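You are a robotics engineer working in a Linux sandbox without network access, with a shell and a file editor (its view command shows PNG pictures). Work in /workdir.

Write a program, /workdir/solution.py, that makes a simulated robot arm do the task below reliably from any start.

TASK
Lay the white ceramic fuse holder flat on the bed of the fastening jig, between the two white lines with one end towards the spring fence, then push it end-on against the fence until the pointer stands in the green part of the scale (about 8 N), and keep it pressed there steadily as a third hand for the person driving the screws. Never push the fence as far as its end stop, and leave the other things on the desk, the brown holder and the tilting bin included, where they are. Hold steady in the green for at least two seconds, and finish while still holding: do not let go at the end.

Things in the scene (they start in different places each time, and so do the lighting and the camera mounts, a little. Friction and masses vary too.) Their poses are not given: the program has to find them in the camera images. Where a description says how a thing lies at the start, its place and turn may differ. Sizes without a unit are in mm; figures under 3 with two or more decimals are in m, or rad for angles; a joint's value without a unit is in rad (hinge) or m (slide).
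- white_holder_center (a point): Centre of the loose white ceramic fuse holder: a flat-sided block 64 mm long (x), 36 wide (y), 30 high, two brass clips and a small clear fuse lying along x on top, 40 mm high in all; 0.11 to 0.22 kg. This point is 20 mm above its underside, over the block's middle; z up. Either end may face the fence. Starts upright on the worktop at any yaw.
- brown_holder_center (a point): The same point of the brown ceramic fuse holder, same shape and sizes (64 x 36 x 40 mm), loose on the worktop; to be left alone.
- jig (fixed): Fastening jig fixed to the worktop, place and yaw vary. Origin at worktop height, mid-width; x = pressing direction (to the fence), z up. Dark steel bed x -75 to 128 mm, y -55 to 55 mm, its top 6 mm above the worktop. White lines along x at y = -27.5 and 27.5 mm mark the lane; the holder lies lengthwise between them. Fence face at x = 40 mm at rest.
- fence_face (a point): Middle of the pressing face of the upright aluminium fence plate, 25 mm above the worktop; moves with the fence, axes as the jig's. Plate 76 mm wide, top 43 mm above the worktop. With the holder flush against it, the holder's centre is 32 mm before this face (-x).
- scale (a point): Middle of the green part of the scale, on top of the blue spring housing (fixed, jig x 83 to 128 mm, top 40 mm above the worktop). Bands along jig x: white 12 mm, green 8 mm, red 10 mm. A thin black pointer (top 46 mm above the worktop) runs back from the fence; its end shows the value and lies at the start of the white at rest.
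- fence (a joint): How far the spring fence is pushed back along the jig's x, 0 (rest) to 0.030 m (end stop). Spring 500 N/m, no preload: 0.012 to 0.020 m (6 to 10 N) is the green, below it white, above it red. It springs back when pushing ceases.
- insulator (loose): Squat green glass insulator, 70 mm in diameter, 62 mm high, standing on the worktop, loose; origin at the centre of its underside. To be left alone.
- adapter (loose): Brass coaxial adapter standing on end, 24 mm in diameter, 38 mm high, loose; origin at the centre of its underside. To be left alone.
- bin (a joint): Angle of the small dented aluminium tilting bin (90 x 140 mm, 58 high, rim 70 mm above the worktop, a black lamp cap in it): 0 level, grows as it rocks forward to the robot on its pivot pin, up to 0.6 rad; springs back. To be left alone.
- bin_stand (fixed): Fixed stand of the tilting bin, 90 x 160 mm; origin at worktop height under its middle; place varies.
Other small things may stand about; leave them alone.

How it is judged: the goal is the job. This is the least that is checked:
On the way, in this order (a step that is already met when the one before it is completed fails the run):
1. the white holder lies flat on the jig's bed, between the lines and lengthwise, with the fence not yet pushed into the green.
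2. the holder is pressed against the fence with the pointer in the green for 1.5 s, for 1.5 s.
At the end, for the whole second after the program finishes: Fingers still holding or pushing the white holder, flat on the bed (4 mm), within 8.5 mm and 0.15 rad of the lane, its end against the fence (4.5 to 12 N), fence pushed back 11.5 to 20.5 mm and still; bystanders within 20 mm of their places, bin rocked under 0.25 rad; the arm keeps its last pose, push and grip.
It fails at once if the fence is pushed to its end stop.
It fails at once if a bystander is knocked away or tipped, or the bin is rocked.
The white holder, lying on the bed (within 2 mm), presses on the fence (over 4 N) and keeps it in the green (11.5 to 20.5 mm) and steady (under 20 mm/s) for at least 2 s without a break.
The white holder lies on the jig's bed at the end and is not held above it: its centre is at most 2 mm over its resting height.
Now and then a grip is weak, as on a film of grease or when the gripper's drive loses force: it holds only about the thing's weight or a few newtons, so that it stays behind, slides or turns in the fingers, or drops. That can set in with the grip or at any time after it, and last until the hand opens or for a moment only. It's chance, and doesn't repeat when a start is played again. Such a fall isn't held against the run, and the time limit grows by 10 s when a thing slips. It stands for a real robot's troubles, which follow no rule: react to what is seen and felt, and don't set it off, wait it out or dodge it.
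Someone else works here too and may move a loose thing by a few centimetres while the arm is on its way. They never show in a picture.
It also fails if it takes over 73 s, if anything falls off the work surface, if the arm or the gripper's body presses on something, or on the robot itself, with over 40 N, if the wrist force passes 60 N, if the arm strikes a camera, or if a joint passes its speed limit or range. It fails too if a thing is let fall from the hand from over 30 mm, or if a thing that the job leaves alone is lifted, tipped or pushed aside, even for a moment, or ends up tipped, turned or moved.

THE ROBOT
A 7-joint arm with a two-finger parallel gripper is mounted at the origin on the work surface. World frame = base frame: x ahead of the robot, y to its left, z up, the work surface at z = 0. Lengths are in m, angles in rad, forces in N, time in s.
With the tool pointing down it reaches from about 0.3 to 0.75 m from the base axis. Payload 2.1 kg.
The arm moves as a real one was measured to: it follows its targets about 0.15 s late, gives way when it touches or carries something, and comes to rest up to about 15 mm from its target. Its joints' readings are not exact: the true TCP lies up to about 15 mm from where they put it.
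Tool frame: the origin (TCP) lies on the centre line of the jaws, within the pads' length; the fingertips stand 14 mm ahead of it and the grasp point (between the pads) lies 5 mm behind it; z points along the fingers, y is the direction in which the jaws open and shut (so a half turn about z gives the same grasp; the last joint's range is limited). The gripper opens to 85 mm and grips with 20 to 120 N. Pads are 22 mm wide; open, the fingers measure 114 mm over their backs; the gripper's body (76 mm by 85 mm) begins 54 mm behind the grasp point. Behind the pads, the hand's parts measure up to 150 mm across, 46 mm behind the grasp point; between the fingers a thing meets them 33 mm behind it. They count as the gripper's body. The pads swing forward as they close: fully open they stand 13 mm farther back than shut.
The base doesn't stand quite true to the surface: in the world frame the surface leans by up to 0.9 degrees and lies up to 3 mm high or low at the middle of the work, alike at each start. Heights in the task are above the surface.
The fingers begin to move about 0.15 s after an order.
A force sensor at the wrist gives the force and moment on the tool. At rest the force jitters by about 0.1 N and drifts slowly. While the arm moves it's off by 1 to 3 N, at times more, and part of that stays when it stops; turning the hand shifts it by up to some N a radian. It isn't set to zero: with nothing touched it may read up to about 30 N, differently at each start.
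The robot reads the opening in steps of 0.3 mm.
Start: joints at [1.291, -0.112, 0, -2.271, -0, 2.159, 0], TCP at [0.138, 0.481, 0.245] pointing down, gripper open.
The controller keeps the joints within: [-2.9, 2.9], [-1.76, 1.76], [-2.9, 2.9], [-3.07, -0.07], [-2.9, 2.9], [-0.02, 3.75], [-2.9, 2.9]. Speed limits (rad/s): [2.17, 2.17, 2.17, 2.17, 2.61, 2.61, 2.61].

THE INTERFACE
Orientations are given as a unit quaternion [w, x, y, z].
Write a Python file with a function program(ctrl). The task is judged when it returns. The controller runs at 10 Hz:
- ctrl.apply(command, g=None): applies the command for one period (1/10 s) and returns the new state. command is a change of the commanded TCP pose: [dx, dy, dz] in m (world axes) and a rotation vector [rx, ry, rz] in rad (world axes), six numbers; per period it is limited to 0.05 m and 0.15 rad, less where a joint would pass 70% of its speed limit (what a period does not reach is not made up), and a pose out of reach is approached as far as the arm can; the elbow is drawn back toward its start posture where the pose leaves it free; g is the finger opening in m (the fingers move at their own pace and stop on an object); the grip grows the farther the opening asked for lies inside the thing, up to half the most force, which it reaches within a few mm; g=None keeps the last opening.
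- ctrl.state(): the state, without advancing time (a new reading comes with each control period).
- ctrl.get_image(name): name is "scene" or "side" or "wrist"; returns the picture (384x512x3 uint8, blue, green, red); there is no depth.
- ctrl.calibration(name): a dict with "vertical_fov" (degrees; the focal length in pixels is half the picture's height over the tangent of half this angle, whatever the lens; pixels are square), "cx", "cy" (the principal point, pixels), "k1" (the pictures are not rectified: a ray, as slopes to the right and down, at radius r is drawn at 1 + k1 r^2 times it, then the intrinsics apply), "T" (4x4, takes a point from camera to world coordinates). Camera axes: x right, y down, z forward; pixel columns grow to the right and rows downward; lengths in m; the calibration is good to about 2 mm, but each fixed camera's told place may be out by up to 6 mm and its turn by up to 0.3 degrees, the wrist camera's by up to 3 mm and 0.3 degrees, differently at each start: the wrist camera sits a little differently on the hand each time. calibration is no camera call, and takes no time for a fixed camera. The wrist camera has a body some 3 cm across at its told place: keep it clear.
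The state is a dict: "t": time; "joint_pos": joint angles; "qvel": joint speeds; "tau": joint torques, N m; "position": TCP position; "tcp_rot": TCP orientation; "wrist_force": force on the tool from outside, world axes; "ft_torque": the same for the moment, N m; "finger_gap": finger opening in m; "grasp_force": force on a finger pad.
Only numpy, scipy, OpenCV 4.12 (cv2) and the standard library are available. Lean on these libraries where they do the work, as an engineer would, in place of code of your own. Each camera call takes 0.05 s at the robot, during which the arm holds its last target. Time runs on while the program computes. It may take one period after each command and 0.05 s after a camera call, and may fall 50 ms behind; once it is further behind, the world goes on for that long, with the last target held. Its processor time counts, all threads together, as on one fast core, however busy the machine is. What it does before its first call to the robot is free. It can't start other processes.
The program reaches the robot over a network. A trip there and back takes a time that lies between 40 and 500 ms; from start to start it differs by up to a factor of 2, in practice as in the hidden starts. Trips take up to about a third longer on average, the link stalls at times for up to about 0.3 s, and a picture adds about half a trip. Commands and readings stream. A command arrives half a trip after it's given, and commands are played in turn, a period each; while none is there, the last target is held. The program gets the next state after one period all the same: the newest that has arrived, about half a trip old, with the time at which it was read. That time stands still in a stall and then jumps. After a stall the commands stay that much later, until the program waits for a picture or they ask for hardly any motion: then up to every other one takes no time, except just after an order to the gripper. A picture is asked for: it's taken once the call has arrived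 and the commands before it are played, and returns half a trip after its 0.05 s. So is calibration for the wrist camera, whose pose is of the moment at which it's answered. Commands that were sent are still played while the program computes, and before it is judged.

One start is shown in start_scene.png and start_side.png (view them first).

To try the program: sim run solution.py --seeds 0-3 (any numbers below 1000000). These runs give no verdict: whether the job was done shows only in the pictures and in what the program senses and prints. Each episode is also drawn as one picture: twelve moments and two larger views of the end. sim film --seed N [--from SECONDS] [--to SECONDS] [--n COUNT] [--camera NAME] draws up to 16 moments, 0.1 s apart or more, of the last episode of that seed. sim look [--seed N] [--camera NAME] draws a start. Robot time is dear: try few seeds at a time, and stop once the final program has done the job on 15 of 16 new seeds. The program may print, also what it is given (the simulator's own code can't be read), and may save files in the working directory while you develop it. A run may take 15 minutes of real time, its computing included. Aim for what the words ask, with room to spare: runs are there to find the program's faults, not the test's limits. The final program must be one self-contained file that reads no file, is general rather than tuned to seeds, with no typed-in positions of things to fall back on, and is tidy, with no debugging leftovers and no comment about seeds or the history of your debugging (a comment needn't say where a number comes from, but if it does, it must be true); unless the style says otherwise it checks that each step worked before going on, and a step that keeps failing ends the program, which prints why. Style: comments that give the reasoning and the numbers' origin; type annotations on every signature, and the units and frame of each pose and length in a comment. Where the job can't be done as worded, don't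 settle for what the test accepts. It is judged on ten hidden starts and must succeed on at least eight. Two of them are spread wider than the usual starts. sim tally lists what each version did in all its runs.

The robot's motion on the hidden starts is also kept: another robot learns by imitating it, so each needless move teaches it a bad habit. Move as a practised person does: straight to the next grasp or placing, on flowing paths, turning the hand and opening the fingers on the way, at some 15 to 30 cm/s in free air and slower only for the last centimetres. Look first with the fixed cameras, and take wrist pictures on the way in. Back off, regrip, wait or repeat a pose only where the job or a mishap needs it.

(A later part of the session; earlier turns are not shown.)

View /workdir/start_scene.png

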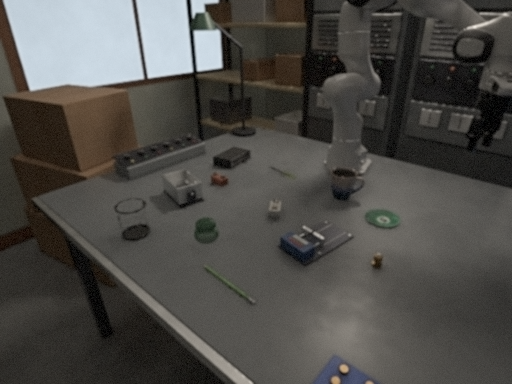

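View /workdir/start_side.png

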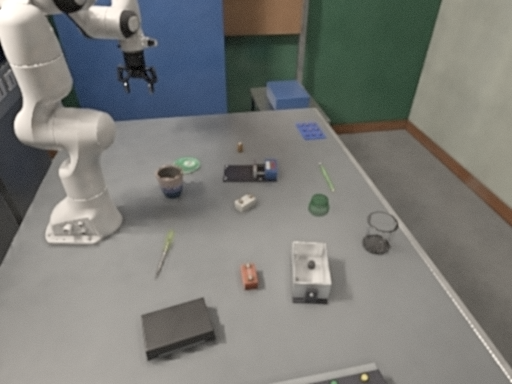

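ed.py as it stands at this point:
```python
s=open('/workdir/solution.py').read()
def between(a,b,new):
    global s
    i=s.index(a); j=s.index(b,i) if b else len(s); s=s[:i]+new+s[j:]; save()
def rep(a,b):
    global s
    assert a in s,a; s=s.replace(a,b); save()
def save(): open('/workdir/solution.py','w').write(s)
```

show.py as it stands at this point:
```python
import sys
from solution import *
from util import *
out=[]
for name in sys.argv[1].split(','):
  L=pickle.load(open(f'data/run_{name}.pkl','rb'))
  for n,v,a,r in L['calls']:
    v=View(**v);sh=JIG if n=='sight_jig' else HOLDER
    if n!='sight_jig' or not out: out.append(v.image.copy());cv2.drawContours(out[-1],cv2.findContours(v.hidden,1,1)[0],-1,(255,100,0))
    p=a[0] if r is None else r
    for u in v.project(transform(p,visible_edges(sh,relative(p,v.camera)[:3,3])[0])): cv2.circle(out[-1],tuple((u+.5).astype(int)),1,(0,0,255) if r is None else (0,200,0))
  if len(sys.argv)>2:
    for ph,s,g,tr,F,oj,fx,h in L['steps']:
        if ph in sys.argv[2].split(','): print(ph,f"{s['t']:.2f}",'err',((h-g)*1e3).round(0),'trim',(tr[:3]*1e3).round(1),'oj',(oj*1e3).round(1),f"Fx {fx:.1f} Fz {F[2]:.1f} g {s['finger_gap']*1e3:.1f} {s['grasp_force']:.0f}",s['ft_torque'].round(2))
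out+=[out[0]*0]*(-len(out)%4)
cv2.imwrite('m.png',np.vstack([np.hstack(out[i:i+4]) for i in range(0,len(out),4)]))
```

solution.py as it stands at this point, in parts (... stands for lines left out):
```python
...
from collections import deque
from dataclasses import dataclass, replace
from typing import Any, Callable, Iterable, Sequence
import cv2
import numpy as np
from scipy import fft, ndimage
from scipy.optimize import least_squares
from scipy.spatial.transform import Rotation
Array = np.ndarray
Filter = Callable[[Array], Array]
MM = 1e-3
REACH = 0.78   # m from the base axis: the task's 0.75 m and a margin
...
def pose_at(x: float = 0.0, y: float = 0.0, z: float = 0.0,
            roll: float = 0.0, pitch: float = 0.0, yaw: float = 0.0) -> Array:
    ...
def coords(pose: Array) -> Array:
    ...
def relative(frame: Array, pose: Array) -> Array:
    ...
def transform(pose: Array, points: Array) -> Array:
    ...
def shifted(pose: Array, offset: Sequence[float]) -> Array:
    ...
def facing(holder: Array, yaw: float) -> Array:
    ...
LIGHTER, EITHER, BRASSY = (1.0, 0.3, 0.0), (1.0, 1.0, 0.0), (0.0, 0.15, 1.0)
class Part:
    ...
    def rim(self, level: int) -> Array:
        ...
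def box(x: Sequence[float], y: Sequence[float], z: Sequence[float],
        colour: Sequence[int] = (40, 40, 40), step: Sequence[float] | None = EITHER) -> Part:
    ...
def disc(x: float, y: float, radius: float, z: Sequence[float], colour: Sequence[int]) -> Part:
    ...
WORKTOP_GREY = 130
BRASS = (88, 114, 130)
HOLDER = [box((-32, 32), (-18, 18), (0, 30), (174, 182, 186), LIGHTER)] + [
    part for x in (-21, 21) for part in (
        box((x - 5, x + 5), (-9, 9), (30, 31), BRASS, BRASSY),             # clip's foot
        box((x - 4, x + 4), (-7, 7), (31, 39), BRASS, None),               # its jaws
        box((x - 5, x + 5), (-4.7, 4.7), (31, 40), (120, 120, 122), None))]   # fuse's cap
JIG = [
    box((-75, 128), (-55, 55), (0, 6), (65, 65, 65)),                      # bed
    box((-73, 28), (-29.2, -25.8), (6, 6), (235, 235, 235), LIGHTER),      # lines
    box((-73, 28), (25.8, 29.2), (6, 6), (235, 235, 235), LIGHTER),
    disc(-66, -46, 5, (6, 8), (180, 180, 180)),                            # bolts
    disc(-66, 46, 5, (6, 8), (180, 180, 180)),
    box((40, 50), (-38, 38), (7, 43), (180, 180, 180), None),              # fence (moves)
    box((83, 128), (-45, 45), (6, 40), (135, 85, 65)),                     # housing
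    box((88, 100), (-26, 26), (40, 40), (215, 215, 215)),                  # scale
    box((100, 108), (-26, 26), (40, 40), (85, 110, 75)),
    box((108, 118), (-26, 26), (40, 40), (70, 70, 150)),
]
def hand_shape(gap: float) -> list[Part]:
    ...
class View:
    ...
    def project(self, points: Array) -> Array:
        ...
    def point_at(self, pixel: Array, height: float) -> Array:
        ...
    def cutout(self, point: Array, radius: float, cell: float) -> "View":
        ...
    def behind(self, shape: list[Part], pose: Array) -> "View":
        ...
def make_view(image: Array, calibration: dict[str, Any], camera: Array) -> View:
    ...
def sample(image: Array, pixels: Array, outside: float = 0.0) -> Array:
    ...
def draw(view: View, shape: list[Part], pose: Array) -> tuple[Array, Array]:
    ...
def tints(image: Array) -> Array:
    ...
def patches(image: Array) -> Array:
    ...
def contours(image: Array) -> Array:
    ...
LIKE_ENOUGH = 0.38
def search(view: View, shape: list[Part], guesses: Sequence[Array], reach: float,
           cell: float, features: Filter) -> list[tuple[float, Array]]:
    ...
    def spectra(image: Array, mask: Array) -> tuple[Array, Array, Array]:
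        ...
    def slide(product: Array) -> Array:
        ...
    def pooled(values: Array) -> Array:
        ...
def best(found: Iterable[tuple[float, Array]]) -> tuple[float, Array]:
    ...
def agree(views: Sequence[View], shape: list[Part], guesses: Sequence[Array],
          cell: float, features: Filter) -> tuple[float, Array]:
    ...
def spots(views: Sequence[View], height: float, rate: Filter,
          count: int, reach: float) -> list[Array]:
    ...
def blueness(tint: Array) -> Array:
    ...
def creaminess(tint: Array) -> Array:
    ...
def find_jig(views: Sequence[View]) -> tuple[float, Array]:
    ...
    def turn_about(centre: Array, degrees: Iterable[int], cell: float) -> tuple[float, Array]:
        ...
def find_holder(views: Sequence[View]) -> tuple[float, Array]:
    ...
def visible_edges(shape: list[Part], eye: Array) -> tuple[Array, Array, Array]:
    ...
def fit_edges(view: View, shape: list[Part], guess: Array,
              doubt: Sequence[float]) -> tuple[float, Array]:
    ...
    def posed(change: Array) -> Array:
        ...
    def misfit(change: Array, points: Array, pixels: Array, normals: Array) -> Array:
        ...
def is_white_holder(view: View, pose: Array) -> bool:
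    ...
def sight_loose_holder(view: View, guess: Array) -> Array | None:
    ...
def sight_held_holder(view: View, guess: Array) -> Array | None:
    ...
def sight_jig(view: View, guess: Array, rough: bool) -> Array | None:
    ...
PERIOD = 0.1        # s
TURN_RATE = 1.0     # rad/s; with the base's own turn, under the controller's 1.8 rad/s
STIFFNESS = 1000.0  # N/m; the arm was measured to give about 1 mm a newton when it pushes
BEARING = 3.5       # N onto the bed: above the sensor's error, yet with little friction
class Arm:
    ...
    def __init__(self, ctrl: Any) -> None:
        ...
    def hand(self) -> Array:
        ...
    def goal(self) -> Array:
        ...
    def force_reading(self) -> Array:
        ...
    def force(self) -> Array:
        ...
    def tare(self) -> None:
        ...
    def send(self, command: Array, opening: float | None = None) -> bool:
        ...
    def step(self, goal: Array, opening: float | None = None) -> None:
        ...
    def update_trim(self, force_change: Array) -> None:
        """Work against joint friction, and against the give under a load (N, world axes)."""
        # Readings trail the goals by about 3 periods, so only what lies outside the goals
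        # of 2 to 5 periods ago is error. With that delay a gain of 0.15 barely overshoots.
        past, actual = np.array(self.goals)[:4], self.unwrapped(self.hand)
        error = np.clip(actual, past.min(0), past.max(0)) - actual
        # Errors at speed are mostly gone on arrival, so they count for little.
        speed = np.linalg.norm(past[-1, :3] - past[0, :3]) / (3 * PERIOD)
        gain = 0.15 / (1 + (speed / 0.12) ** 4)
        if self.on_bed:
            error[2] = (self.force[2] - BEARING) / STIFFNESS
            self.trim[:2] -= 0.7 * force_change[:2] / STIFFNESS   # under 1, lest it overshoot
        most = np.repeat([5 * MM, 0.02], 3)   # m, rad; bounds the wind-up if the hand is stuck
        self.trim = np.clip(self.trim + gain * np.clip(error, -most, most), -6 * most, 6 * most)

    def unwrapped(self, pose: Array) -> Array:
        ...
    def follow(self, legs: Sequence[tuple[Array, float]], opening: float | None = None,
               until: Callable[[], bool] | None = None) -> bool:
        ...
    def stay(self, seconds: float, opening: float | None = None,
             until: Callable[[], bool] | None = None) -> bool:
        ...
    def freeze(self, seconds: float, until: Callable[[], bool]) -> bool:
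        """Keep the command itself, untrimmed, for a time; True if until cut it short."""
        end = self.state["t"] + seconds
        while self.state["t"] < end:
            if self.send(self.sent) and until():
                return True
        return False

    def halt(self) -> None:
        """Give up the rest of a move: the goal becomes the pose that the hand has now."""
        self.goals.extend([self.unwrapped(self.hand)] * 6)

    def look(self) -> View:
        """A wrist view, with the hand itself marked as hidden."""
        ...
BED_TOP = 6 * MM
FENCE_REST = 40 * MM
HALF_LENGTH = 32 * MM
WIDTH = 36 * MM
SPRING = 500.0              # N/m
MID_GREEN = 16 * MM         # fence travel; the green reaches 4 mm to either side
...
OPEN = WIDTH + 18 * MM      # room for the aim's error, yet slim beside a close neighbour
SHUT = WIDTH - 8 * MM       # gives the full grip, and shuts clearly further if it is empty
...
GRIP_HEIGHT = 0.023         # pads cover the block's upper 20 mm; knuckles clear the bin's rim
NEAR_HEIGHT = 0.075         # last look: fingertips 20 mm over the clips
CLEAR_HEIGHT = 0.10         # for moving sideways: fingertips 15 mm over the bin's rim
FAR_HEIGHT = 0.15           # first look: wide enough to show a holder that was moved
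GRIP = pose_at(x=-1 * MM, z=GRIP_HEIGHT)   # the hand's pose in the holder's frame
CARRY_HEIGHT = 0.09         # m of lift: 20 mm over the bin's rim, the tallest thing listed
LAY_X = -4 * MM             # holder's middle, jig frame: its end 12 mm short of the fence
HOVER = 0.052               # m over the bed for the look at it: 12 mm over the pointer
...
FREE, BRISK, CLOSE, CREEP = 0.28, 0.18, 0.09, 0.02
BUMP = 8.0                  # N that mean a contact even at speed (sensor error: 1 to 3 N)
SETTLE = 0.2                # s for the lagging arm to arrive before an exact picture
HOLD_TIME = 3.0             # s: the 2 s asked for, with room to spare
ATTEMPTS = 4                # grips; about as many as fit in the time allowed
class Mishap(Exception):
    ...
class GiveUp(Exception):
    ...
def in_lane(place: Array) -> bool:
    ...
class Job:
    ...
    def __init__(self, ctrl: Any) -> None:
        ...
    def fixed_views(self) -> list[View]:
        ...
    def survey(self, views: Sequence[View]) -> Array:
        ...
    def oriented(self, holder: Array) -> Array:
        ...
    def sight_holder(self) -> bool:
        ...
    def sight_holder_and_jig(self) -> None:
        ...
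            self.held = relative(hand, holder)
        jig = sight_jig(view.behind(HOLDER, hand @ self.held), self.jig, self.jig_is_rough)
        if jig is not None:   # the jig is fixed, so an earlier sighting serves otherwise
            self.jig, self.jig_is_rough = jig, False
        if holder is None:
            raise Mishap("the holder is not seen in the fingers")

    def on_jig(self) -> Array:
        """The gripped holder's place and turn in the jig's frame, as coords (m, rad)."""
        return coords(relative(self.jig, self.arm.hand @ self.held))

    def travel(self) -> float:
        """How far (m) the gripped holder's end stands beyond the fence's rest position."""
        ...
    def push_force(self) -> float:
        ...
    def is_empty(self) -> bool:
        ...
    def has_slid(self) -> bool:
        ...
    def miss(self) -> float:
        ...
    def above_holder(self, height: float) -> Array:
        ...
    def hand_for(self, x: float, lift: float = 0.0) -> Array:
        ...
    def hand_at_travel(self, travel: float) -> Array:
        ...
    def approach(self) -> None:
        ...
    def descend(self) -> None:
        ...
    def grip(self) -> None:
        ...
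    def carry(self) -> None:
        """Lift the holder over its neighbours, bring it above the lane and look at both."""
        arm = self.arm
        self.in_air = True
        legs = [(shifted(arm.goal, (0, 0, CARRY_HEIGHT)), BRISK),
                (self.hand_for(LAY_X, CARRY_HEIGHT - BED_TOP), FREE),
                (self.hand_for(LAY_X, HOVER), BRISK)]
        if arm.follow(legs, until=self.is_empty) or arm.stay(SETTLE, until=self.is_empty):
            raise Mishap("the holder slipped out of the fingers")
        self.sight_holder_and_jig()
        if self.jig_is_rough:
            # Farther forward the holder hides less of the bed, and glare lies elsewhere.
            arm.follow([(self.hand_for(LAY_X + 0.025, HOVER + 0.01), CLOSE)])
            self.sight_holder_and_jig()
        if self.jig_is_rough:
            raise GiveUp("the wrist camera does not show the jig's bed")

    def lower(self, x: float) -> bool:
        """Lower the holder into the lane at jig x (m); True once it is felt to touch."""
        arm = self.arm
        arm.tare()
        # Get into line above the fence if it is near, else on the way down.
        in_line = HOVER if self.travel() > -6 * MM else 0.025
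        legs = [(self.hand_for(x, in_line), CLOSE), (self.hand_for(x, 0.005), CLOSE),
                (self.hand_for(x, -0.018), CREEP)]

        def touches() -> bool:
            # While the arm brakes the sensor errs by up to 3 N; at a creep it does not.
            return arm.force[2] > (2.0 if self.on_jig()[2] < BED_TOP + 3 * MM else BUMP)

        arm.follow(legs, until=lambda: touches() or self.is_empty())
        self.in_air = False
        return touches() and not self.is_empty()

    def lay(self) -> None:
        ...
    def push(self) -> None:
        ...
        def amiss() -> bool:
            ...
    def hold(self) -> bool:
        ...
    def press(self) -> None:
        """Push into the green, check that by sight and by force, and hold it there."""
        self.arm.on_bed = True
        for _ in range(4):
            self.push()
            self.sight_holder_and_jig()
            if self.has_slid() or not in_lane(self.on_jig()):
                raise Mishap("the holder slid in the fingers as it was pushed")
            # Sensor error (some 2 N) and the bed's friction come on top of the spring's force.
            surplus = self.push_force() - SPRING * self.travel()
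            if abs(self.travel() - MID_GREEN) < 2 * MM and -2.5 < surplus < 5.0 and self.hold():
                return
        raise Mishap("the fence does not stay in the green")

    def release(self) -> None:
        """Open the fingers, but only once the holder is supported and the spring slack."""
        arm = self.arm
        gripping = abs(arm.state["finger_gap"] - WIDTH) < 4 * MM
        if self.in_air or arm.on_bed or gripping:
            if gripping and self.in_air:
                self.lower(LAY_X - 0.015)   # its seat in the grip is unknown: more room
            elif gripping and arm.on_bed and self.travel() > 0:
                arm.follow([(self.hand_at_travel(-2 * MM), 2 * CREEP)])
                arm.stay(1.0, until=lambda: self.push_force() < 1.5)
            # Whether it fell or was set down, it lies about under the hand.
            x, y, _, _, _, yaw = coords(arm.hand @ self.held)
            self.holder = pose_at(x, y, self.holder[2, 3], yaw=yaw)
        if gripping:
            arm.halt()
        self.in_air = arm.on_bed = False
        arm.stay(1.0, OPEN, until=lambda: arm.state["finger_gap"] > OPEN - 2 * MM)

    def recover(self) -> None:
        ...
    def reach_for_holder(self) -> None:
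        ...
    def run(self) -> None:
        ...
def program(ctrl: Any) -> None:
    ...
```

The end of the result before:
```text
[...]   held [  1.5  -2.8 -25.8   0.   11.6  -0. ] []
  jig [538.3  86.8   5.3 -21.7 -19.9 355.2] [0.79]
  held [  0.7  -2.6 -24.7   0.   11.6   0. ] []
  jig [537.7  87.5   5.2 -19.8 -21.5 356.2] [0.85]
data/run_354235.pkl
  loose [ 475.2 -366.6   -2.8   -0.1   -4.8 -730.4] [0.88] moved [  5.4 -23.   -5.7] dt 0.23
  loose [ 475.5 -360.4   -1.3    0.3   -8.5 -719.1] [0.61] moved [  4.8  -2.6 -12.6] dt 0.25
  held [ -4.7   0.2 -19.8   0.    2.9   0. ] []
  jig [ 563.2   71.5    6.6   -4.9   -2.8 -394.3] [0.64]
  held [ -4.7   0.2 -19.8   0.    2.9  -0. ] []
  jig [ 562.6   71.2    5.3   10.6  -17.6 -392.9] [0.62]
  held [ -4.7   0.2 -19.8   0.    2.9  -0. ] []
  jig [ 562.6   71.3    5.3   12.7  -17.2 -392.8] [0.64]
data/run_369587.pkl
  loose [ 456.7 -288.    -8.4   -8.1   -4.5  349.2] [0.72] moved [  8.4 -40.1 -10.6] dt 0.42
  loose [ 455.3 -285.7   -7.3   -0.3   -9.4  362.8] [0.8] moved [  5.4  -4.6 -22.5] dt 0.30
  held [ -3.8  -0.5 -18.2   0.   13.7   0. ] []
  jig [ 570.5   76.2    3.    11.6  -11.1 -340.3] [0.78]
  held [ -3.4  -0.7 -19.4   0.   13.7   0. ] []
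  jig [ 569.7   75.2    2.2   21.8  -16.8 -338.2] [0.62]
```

```bash
cd /workdir; export OPENBLAS_NUM_THREADS=1; python3 - <<'E'
from ed import *
rep('''    def halt(self)''','''    def bear_down(self) -> None:
        """From the height now reached, press on the bed with BEARING."""
        for goal in self.goals:
            goal[2] = self.hand[2, 3]
        self.trim[2] -= BEARING / STIFFNESS
        self.on_bed = True

    def halt(self)''')
rep("self.arm.on_bed = True","self.arm.bear_down()")
rep('''            error[2] = (self''','''            error[:2] *= 2   # against spring and friction the hand makes half of each step
            error[2] = (self''')
rep('''does not show the jig's bed")
''','''does not show the jig's bed")
        # The bed shows how the worktop leans, and so how the holder leant when gripped.
        up = gripped_at[:3, :3].T @ self.jig[:3, 2]
        self.held = pose_at(*self.held[:3, 3], pitch=np.arctan2(up[0], up[2]))
''')
rep('''        arm = self.arm
        self.in_air = True''','''        arm, gripped_at = self.arm, self.arm.hand
        self.in_air = True''')
rep('''            # Sensor error (some 2 N)''','''            self.seat_on_bed()
            # Sensor error (some 2 N)''')
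rep('''    def on_jig(self)''','''    def seat_on_bed(self) -> None:
        """Move the holder's pose along the line of sight, where it is least sure, to the bed."""
        sight = transform(self.held, np.array([0, 0, 0.03])) - self.arm.mount[:3, 3]
        self.held = shifted(self.held, sight * (BED_TOP - self.on_jig()[2]) / sight[2])

    def on_jig(self)''')
rep('''            self.holder = pose_at(x, y, self.holder[2, 3], yaw=yaw)''','''            z = self.jig[2, 3] + BED_TOP if in_lane(self.on_jig()) else self.holder[2, 3]
            self.holder = pose_at(x, y, z, yaw=yaw)''')
E
cat solution.py devtail.py > dev.py; sim run dev.py --seeds 5-8 | cut -c1-200
```

```text
seed 5: ran (20.19 s, 0.81 s of it while the program computed)
  peaks (forces smoothed over 0.04 s; joint_speed as a share of its limit): {'wrist_N': 10.15, 'joint_speed': 0.26}
  printed:
          sight_loose_holder [  500.   -243.3    -1.8     0.5    -5.2 -1033.7] s0.63 s0.63 e0.83 0.06s
    4.8 approach: err [ -3.  -3.  -1.  -8. -27.  35.] F [ 0.7 -0.8 -0.2] g 54.1 0
          sight_loose_holder [  499.8  -245.9    -1.4     1.     -8.  -1038.1] s0.61 s0.63 e0.75 0.07s
    6.2 descend: err [ -2.   1.   0.  -9.   6. -23.] F [ 0.6 -0.7 -0.1] g 54.1 0
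    8.0 grip: err [ 2.  1.  3. 13.  1. -4.] F [0.1 0.6 0. ] g 34.9 62 held [  1.   0. -26.   0.  -1.   0.]
          sight_held_holder [ 560.6  175.    56.     8.5    1.7 -170.5]  0.01s
          sight_jig [ 567.   181.3    7.    -4.5    1.2 -177. ] s0.38 e0.82 0.08s
    11.1 sight_holder_and_jig: err [ -2.  -1.  -4.   7.   3. -13.] F [ 0.6  1.7 -2. ] g 34.9 63 held [  1.  -0. -24.  -0.  -1.   0.] onjig [-4.6 -8.1 47.  11.   2.   7.1] Fx -0.3
    11.1 carry: err [ -2.  -1.  -4.   7.   3. -13.] F [ 0.6  1.7 -2. ] g 34.9 63 onjig [-4.6 -8.1 47.  11.   7.3  7.1] Fx -0.3
    12.6 lay: err [ 1. -3.  9. -7.  0. 23.] F [-1.  -0.4  2.7] g 34.9 63 onjig [-2.1 -2.5  3.2 -6.6  0.2 22.6] Fx 0.9
    15.5 push: err [-0. -1.  0.  1.  6.  3.] F [-9.4  3.2  4.3] g 34.9 63 onjig [23.6 -0.7  3.7  0.8  6.2  2.5] Fx 9.8
          sight_held_holder [ 590.1  176.2   11.    -4.2    7.6 -174.2]  0.01s
          sight_jig [ 566.2  180.5    4.5    6.2   -4.9 -180.6] e0.82 0.04s
    15.7 sight_holder_and_jig: err [ 0. -1.  0.  0.  6.  3.] F [-9.4  3.2  4.1] g 34.9 63 held [  1.   0. -24.   0.   4.  -0.] onjig [ 24.5  -0.    6.4 -10.5  12.6   6.4] Fx 9.8
    18.8 hold: err [ 0. -1.  0. -1.  7.  3.] F [-10.    3.2   4.6] g 34.9 63 onjig [ 24.9  -0.2   6.  -11.4  13.4   6.2] Fx 10.4
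    Holding: fence at 16.9 mm, pushing with 10.4 N.
    log 336932
seed 6: ran (24.29 s, 0.93 s of it while the program computed)
  peaks (forces smoothed over 0.04 s; joint_speed as a share of its limit): {'wrist_N': 10.54, 'joint_speed': 0.26}
  printed:
          sight_loose_holder [ 465.7 -132.2    1.8    0.1   -5.2 -783.1] s0.71 s0.73 e0.92 0.07s
    4.2 approach: err [ -7.  -1.   1. -12.  -6.  45.] F [ 0.6 -1.7 -0.7] g 54.1 0
          sight_loose_holder [ 464.7 -132.8    3.2    0.7   -8.  -783.7] s0.68 s0.66 e0.72 0.06s
    5.7 descend: err [ -1.  -0.  -1.  -7.  -2. -18.] F [ 0.1 -1.3 -0.9] g 54.1 0
    7.4 grip: err [ 1.  1.  2. 10. -1. -2.] F [-0.5 -0.2 -0.1] g 34.6 63 held [  0.   0. -25.   0.   1.   0.]
          sight_held_holder [ 527.8  134.1   61.     8.6    6.1 -118.8]  0.00s
          sight_jig [ 538.3  136.7    7.5    5.1  -11.1 -106. ] s0.53 e0.52 0.08s
    10.0 sight_holder_and_jig: err [ -2.   0.  -3.   8.   6. -14.] F [-0.5  0.9 -2. ] g 34.6 64 held [  0.   0. -23.   0.   1.   0.] onjig [ -9.2  -3.5  53.3   3.1  17.2 -12.4] Fx 0.6
    10.0 carry: err [ -2.   0.  -3.   8.   6. -14.] F [-0.5  0.9 -2. ] g 34.6 64 onjig [ -9.2  -3.5  53.3   3.1  19.7 -12.4] Fx 0.6
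    11.6 lay: err [ 0. -1. 11. -1.  2.  4.] F [-0.8 -0.4  5.6] g 34.6 64 onjig [-3.8 -0.5  6.4 -0.8  2.4  3.9] Fx 0.7
    14.2 push: err [-1. -0.  1. -3. 11. -0.] F [-9.2 -0.3  4.9] g 34.6 64 onjig [23.1 -0.5  6.7 -3.4 10.9 -0.3] Fx 9.0
          sight_held_holder [ 561.9  133.7   14.6    2.7   -0.6 -106.3]  0.01s
          sight_jig [ 537.   136.9    6.4    7.8  -17.9 -104.7] e0.56 0.04s
    14.6 sight_holder_and_jig: err [ 0. -0.  1. -2. 10. -0.] F [-9.4 -0.5  4.7] g 34.6 64 held [ -0.   0. -23.   0.   4.   0.] onjig [25.6 -0.5  7.8 -4.8 17.2 -1.8] Fx 9.2
    16.5 push: err [ 1.  2.  0. -3. 12.  3.] F [-7.3 -1.3  6.4] g 34.6 64 onjig [24.8  2.2  5.8 -3.2 11.7  2.4] Fx 7.0
          sight_held_holder [ 559.1  137.2   14.4    7.9  -12.7 -102.7]  0.00s
          sight_jig [ 537.2  136.9    6.7   18.8  -21.2 -103.3] e0.84 0.04s
    16.9 sight_holder_and_jig: err [-1.  3.  0.  1.  3.  2.] F [-6.9 -1.1  6.3] g 34.6 64 held [ -0.   0. -23.   0.   4.   0.] onjig [21.3  2.7  7.2 -9.8  6.3  0.4] Fx 6.6
    19.4 push: err [-1. -3.  1.  0.  1.  0.] F [-7.7  0.6  0.7] g 34.6 64 onjig [23.  -2.8  6.4  0.2  1.1 -0. ] Fx 7.7
          sight_held_holder [ 559.2  133.    15.    19.3  -20.9 -101.3]  0.01s
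          sight_jig [ 537.7  137.5    6.8   13.1  -20.1 -103. ] e0.67 0.04s
    19.8 sight_holder_and_jig: err [-1. -1.  1.  1.  0.  3.] F [-7.7 -0.1  0.6] g 34.6 64 held [ -0.   0. -23.  -0.   4.  -0.] onjig [22.  -1.8  7.9  6.3 -1.   2.5] Fx 7.6
    22.8 hold: err [-1. -0.  1.  1. -0.  4.] F [-7.6 -0.3  0.1] g 34.6 64 onjig [23.1 -1.   6.2  6.5 -1.4  3.9] Fx 7.5
    Holding: fence at 15.1 mm, pushing with 7.5 N.
    log 354457
seed 7: ran (23.27 s, 0.77 s of it while the program computed)
  peaks (forces smoothed over 0.04 s; joint_speed as a share of its limit): {'wrist_N': 10.88, 'joint_speed': 0.28}
  printed:
          sight_loose_holder [  512.5  -356.1    -0.4    -0.7    -3.6 -1691.1] s0.66 s0.65 e0.83 0.06s
    5.0 approach: err [ -3.  -3.  -1.   8. -42.  45.] F [-0.2 -1.1  0.7] g 54.1 0
          sight_loose_holder [  511.4  -356.      0.6     0.8    -7.1 -1693.3] s0.65 s0.63 e0.66 0.07s
    6.4 descend: err [ -2.   3.  -0. -13.   9.  10.] F [-0.6 -0.3 -0.6] g 54.1 0
    8.1 grip: err [ 2. -1.  1.  3. -1. -1.] F [-0.4  0.2 -0. ] g 34.9 62 held [  0.   0. -24.   0.   1.   0.]
          sight_held_holder [ 461.2  225.5   60.6    1.5    8.7 -280. ]  0.00s
          sight_jig [ 479.5  234.5    9.    14.3  -14.7 -224.5] s0.24 e0.52 0.09s
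    11.9 sight_holder_and_jig: err [ -5.  -0.  -1.   1.   8. -33.] F [ 0.1  0.7 -2.1] g 34.9 62 held [ -1.  -2. -23.   0.   1.   0.] onjig [-13.9 -12.   49.9 -13.9  22.1 -53.5] Fx 0.1
    11.9 carry: err [ -5.  -0.  -1.   1.   8. -33.] F [ 0.1  0.7 -2.1] g 34.9 62 onjig [-13.9 -12.   49.9 -13.9  42.  -53.8] Fx 0.1
    13.5 lay: err [-0. -1.  9. -1.  2. -5.] F [-0.6 -0.6  5.4] g 34.9 63 onjig [-4.2 -0.8  3.7 -0.7  2.1 -5. ] Fx 0.4
    16.2 push: err [-0.  1.  0.  2.  5.  0.] F [-7.4  3.2  4.1] g 34.9 63 onjig [23.5  0.7  3.3  1.8  5.4  0.4] Fx 7.9
          sight_held_holder [ 502.3  228.6   12.4   15.5   -9.6 -224.1]  0.00s
          sight_jig [ 479.4  234.6    6.9   26.5  -20.3 -221.4] e0.69 0.04s
    16.4 sight_holder_and_jig: err [ 1. -1.  0.  1.  5.  0.] F [-7.4  3.6  4.4] g 34.9 63 held [ -1.  -2. -23.  -0.  21.   0.] onjig [ 24.   -1.    5.1 -11.3  10.6  -3. ] Fx 8.0
    18.0 hold: err [ 1. -1.  0.  0.  5.  1.] F [-8.6  3.4  6.6] g 34.9 63 onjig [ 23.6  -1.    6.  -12.1  10.9  -2.8] Fx 9.0
    18.6 push: err [ -0.  -1.   0. -11.  12.  -2.] F [-8.2  3.5  6. ] g 34.9 63 onjig [ 23.7  -1.1   6.  -10.7  12.2  -2.4] Fx 8.6
          sight_held_holder [ 502.6  228.    12.4   16.2   -7.8 -223.2]  0.01s
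          sight_jig [ 479.5  234.6    6.9   27.8  -20.9 -221.5] e0.58 0.04s
    18.8 sight_holder_and_jig: err [ -0.  -1.   0. -10.  13.  -1.] F [-8.1  3.4  6.1] g 34.9 63 held [ -1.  -2. -23.   0.  21.  -0.] onjig [ 24.2  -1.3   5.  -11.5  13.1  -1.9] Fx 8.5
    21.8 hold: err [ -0.  -1.   0. -11.  12.  -1.] F [-7.9  3.2  6.1] g 34.9 63 onjig [ 23.6  -1.1   6.  -11.9  12.9  -1.9] Fx 8.3
    Holding: fence at 15.6 mm, pushing with 8.3 N.
    log 335902
seed 8: ran (22.8 s, 0.87 s of it while the program computed)
  peaks (forces smoothed over 0.04 s; joint_speed as a share of its limit): {'wrist_N': 13.88, 'joint_speed': 0.3}; upsets: ['white_holder was moved 16 mm at 4.1 s']
  printed:
          sight_loose_holder [  442.8  -196.3     0.1     7.9    -4.4 -1158.4] s0.68 s0.68 e0.83 0.06s
    4.7 approach: err [ -6.  -0.   1. -13.  -8.  39.] F [ 0.3  1.4 -0.2] g 54.1 0
          sight_loose_holder [  441.4  -203.1     0.7     0.5    -6.8 -1183.4] s0.59 s0.61 e0.75 0.06s
    6.1 descend: err [-2. -0. -1. -8. -2. 14.] F [ 0.2  1.9 -0.5] g 54.1 0
    7.9 grip: err [ 3.  0.  3.  8.  0. -1.] F [ 0.2  0.5 -0.3] g 34.9 62 held [ -0.   0. -26.   0.  -0.   0.]
          sight_held_holder [443.6 171.9  58.9   5.2  14.1 205.2]  0.01s
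          sight_jig [443.2 168.8   5.8  18.1 -10.9 221.6] s0.71 e0.82 0.09s
    10.9 sight_holder_and_jig: err [ -3.  -0.  -2.   5.  13. -38.] F [-0.8 -0.1 -1.9] g 34.9 62 held [ -0.  -2. -23.  -0.  -0.  -0.] onjig [  2.3   3.8  53.  -13.3  23.9 -16. ] Fx 0.9
    10.9 carry: err [ -3.  -0.  -2.   5.  13. -38.] F [-0.8 -0.1 -1.9] g 34.9 62 onjig [  2.3   3.8  53.  -13.3  46.8 -16.3] Fx 0.9
    12.6 lay: err [-1. -0. 11.  3. -2. -8.] F [-0.5 -0.   3.6] g 34.9 63 onjig [-4.4  0.3  6.6  2.6 -2.1 -7.9] Fx 0.5
    15.3 push: err [-0. -0. -0. -4. 16.  0.] F [-8.6 -3.4  5.3] g 34.9 63 onjig [23.1 -0.   6.2 -3.5 16.4 -0.3] Fx 9.1
          sight_held_holder [465.5 174.2  13.7  15.8   4.6 221.6]  0.00s
          sight_jig [442.2 168.9   8.   74.3 -24.7 222.6] e0.43 0.04s
    15.7 sight_holder_and_jig: err [ 1.  1. -0. -2. 15.  0.] F [-8.8 -3.6  5.3] g 34.9 63 held [ -2.  -2. -22.   0.  23.  -0.] onjig [ 24.5   0.5   5.  -58.2  28.8  -3.1] Fx 9.2
    17.4 hold: err [ 1.  1.  0. -2. 15.  0.] F [-9.8 -4.1  5.6] g 34.9 63 onjig [ 24.1   0.7   6.  -57.8  28.7  -3.2] Fx 10.3
    18.0 push: err [  1.   2.   0. -33.  31.   2.] F [-10.1  -3.9   9.1] g 34.9 63 onjig [ 24.6   1.1   6.3 -32.7  30.6  -1.3] Fx 10.5
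          sight_held_holder [466.6 175.1  14.3  59.6   6.3 224.4]  0.01s
          sight_jig [442.3 168.3   7.6  74.9 -29.5 222.3] e0.53 0.03s
    18.3 sight_holder_and_jig: err [ 1.  2.  1. -9. 31.  2.] F [-10.1  -3.2   9.1] g 34.9 63 held [ -2.  -1. -22.  -0.  23.   0.] onjig [25.5  1.7  5.9 -9.3 36.  -0.4] Fx 10.3
    21.3 hold: err [ 1.  2.  1. -4. 31.  2.] F [-9.5 -4.7  8.8] g 34.9 63 onjig [25.5  1.9  6.  -4.5 36.  -0.6] Fx 10.0
    Holding: fence at 17.5 mm, pushing with 10.0 N.
    log 369034
seed 5 drawn, picture: /workdir/pics/film_15_5.png
seed 6 drawn, picture: /workdir/pics/film_15_6.png
seed 7 drawn, picture: /workdir/pics/film_15_7.png
seed 8 drawn, picture: /workdir/pics/film_15_8.png
4 run
```

```bash
cd /workdir; python3 show.py 354457 push,hold | awk 'NR>18 && NR%2==0' | cut -c1-165 | head -45; python3 show.py 335902 hold | cut -c1-185 | head -20; python3 show.py 335902,369034
```

View /workdir/m.png

```text
push 13.55 err [-4. -0.  0. -6.  3. -0.] trim [11.9 -0.4 -0.4] oj [19.8 -0.6  6.6 -5.8  3.1 -0.4] Fx 7.3 Fz 4.9 g 34.6 64 [ 0.7   2.47 -0.79]
push 13.75 err [-3. -0.  0. -6.  7. -0.] trim [13.7 -0.1  0.1] oj [20.8 -0.6  6.6 -5.5  7.3 -0.3] Fx 7.7 Fz 5.3 g 34.6 64 [ 0.65  2.53 -0.8 ]
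push 13.93 err [-2. -0.  1. -5.  9. -0.] trim [15.4  0.   0.7] oj [21.6 -0.6  6.6 -4.7  9.4 -0.2] Fx 8.1 Fz 5.3 g 34.6 64 [ 0.63  2.67 -0.81]
push 14.15 err [-1. -0.  1. -4. 11. -0.] trim [16.6  0.3  1.1] oj [22.8 -0.6  6.7 -3.8 10.8 -0.3] Fx 8.8 Fz 4.9 g 34.6 64 [ 0.57  2.79 -0.8 ]
push 14.59 err [ 1. -1.  1. -2. 11. -1.] trim [17.1  0.5  1.4] oj [26.5 -0.7  6.  -4.7 17.2 -1.7] Fx 9.5 Fz 4.5 g 34.6 64 [ 0.54  2.98 -0.79]
push 14.93 err [ 2. -1.  1. -3. 14. -1.] trim [17.   0.7  1.6] oj [26.6 -0.7  6.  -4.6 17.2 -1.7] Fx 9.6 Fz 4.4 g 34.6 64 [ 0.51  2.99 -0.78]
push 15.12 err [ 3. -1.  1. -4. 17. -1.] trim [16.7  0.9  1.9] oj [26.6 -0.7  6.  -4.6 17.2 -1.7] Fx 9.7 Fz 4.5 g 34.6 64 [ 0.49  2.98 -0.81]
push 15.30 err [ 3. -1.  1. -4. 17. -1.] trim [16.   1.3  2.1] oj [26.6 -0.7  6.  -4.5 17.2 -1.6] Fx 9.7 Fz 4.5 g 34.6 64 [ 0.42  2.96 -0.81]
push 15.53 err [ 3. -1.  1. -5. 17. -1.] trim [14.7  2.   2.4] oj [26.6 -0.6  6.  -4.8 17.1 -1.4] Fx 9.5 Fz 4.5 g 34.6 64 [ 0.31  2.92 -0.83]
push 15.72 err [ 3. -1.  1. -5. 17. -1.] trim [13.1  2.8  2.8] oj [26.5 -0.6  6.  -5.4 16.9 -1. ] Fx 9.4 Fz 4.9 g 34.6 64 [ 0.27  2.91 -0.85]
push 15.93 err [ 3. -0.  1. -6. 17. -0.] trim [11.1  3.1  3.2] oj [26.4 -0.2  5.9 -5.8 16.8 -0.2] Fx 8.6 Fz 4.5 g 34.6 64 [ 0.27  2.66 -0.88]
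push 16.11 err [ 2.  1.  1. -6. 17.  1.] trim [9.4 2.9 3.6] oj [26.   0.8  5.9 -5.7 17.   1. ] Fx 8.3 Fz 5.0 g 34.6 64 [ 0.25  2.59 -0.92]
push 16.32 err [ 2.  1.  0. -6. 17.  2.] trim [7.9 2.3 4.3] oj [25.6  1.5  5.8 -5.7 16.9  1.9] Fx 8.0 Fz 6.4 g 34.6 64 [ 0.26  2.44 -0.94]
push 16.52 err [ 1.  2.  0. -3. 12.  3.] trim [6.3 0.9 5.2] oj [24.8  2.2  5.8 -3.2 11.7  2.4] Fx 7.0 Fz 6.4 g 34.6 64 [ 0.39  2.31 -0.93]
push 17.05 err [-2.  3.  0. -3.  3.  1.] trim [ 6.6 -1.6  5.5] oj [21.4  2.6  6.  -9.2  4.9  0.5] Fx 5.7 Fz 4.5 g 34.6 64 [ 0.7   2.29 -0.85]
push 17.33 err [-2.  3.  0. -5.  2. -1.] trim [ 7.7 -3.4  5.8] oj [21.2  2.6  6.1 -7.4  2.6 -1.2] Fx 5.8 Fz 4.3 g 34.6 64 [ 0.84  2.26 -0.79]
push 17.52 err [-3.  3.  0. -5.  1. -1.] trim [ 8.8 -5.6  5.9] oj [21.1  2.4  6.2 -4.6  1.2 -1.5] Fx 5.7 Fz 3.8 g 34.6 64 [ 1.1   2.35 -0.79]
push 17.74 err [-3.  2.  1. -1.  1. -1.] trim [10.8 -7.1  6. ] oj [21.2  1.8  6.2 -0.8  1.2 -0.8] Fx 6.6 Fz 3.8 g 34.6 64 [ 1.22  2.53 -0.8 ]
push 17.94 err [-2.  0.  1. -0.  1. -0.] trim [12.4 -7.5  6.1] oj [21.8 -0.1  6.3 -0.1  1.5 -0.4] Fx 7.0 Fz 3.8 g 34.6 64 [ 1.23  2.63 -0.8 ]
push 18.14 err [-2. -2.  1. -0.  1. -0.] trim [13.6 -6.8  6.2] oj [22.4 -1.8  6.3 -0.1  1.4 -0.3] Fx 7.1 Fz 3.8 g 34.6 64 [ 1.23  2.71 -0.79]
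push 18.34 err [-1. -3.  1.  0.  1. -0.] trim [14.9 -5.4  6.3] oj [22.8 -3.   6.3  0.   1.5 -0.3] Fx 7.7 Fz 3.9 g 34.6 64 [ 1.24  2.75 -0.8 ]
push 18.54 err [-1. -3.  1.  0.  1. -0.] trim [15.7 -3.8  6.4] oj [22.8 -3.   6.3  0.1  1.5 -0.2] Fx 7.6 Fz 3.9 g 34.6 64 [ 1.2   2.75 -0.79]
push 18.74 err [-1. -3.  1.  0.  1. -0.] trim [16.6 -2.4  6.5] oj [22.9 -3.   6.3  0.1  1.4 -0.2] Fx 7.6 Fz 3.9 g 34.6 64 [ 1.18  2.82 -0.78]
push 18.94 err [-1. -3.  1.  0.  1. -0.] trim [17.7 -0.8  6.6] oj [22.9 -3.   6.3  0.1  1.3 -0.2] Fx 8.0 Fz 3.6 g 34.6 64 [ 1.12  2.86 -0.78]
push 19.14 err [-1. -3.  1.  0.  1. -0.] trim [18.4  0.9  6.3] oj [23.  -3.   6.4  0.2  1.2 -0.2] Fx 7.9 Fz 2.3 g 34.6 64 [ 0.99  2.86 -0.77]
push 19.33 err [-1. -3.  1.  0.  1. -0.] trim [19.1  2.9  5.7] oj [23.  -2.9  6.4  0.2  1.1 -0.1] Fx 7.8 Fz 1.2 g 34.6 64 [ 0.7   2.84 -0.81]
```

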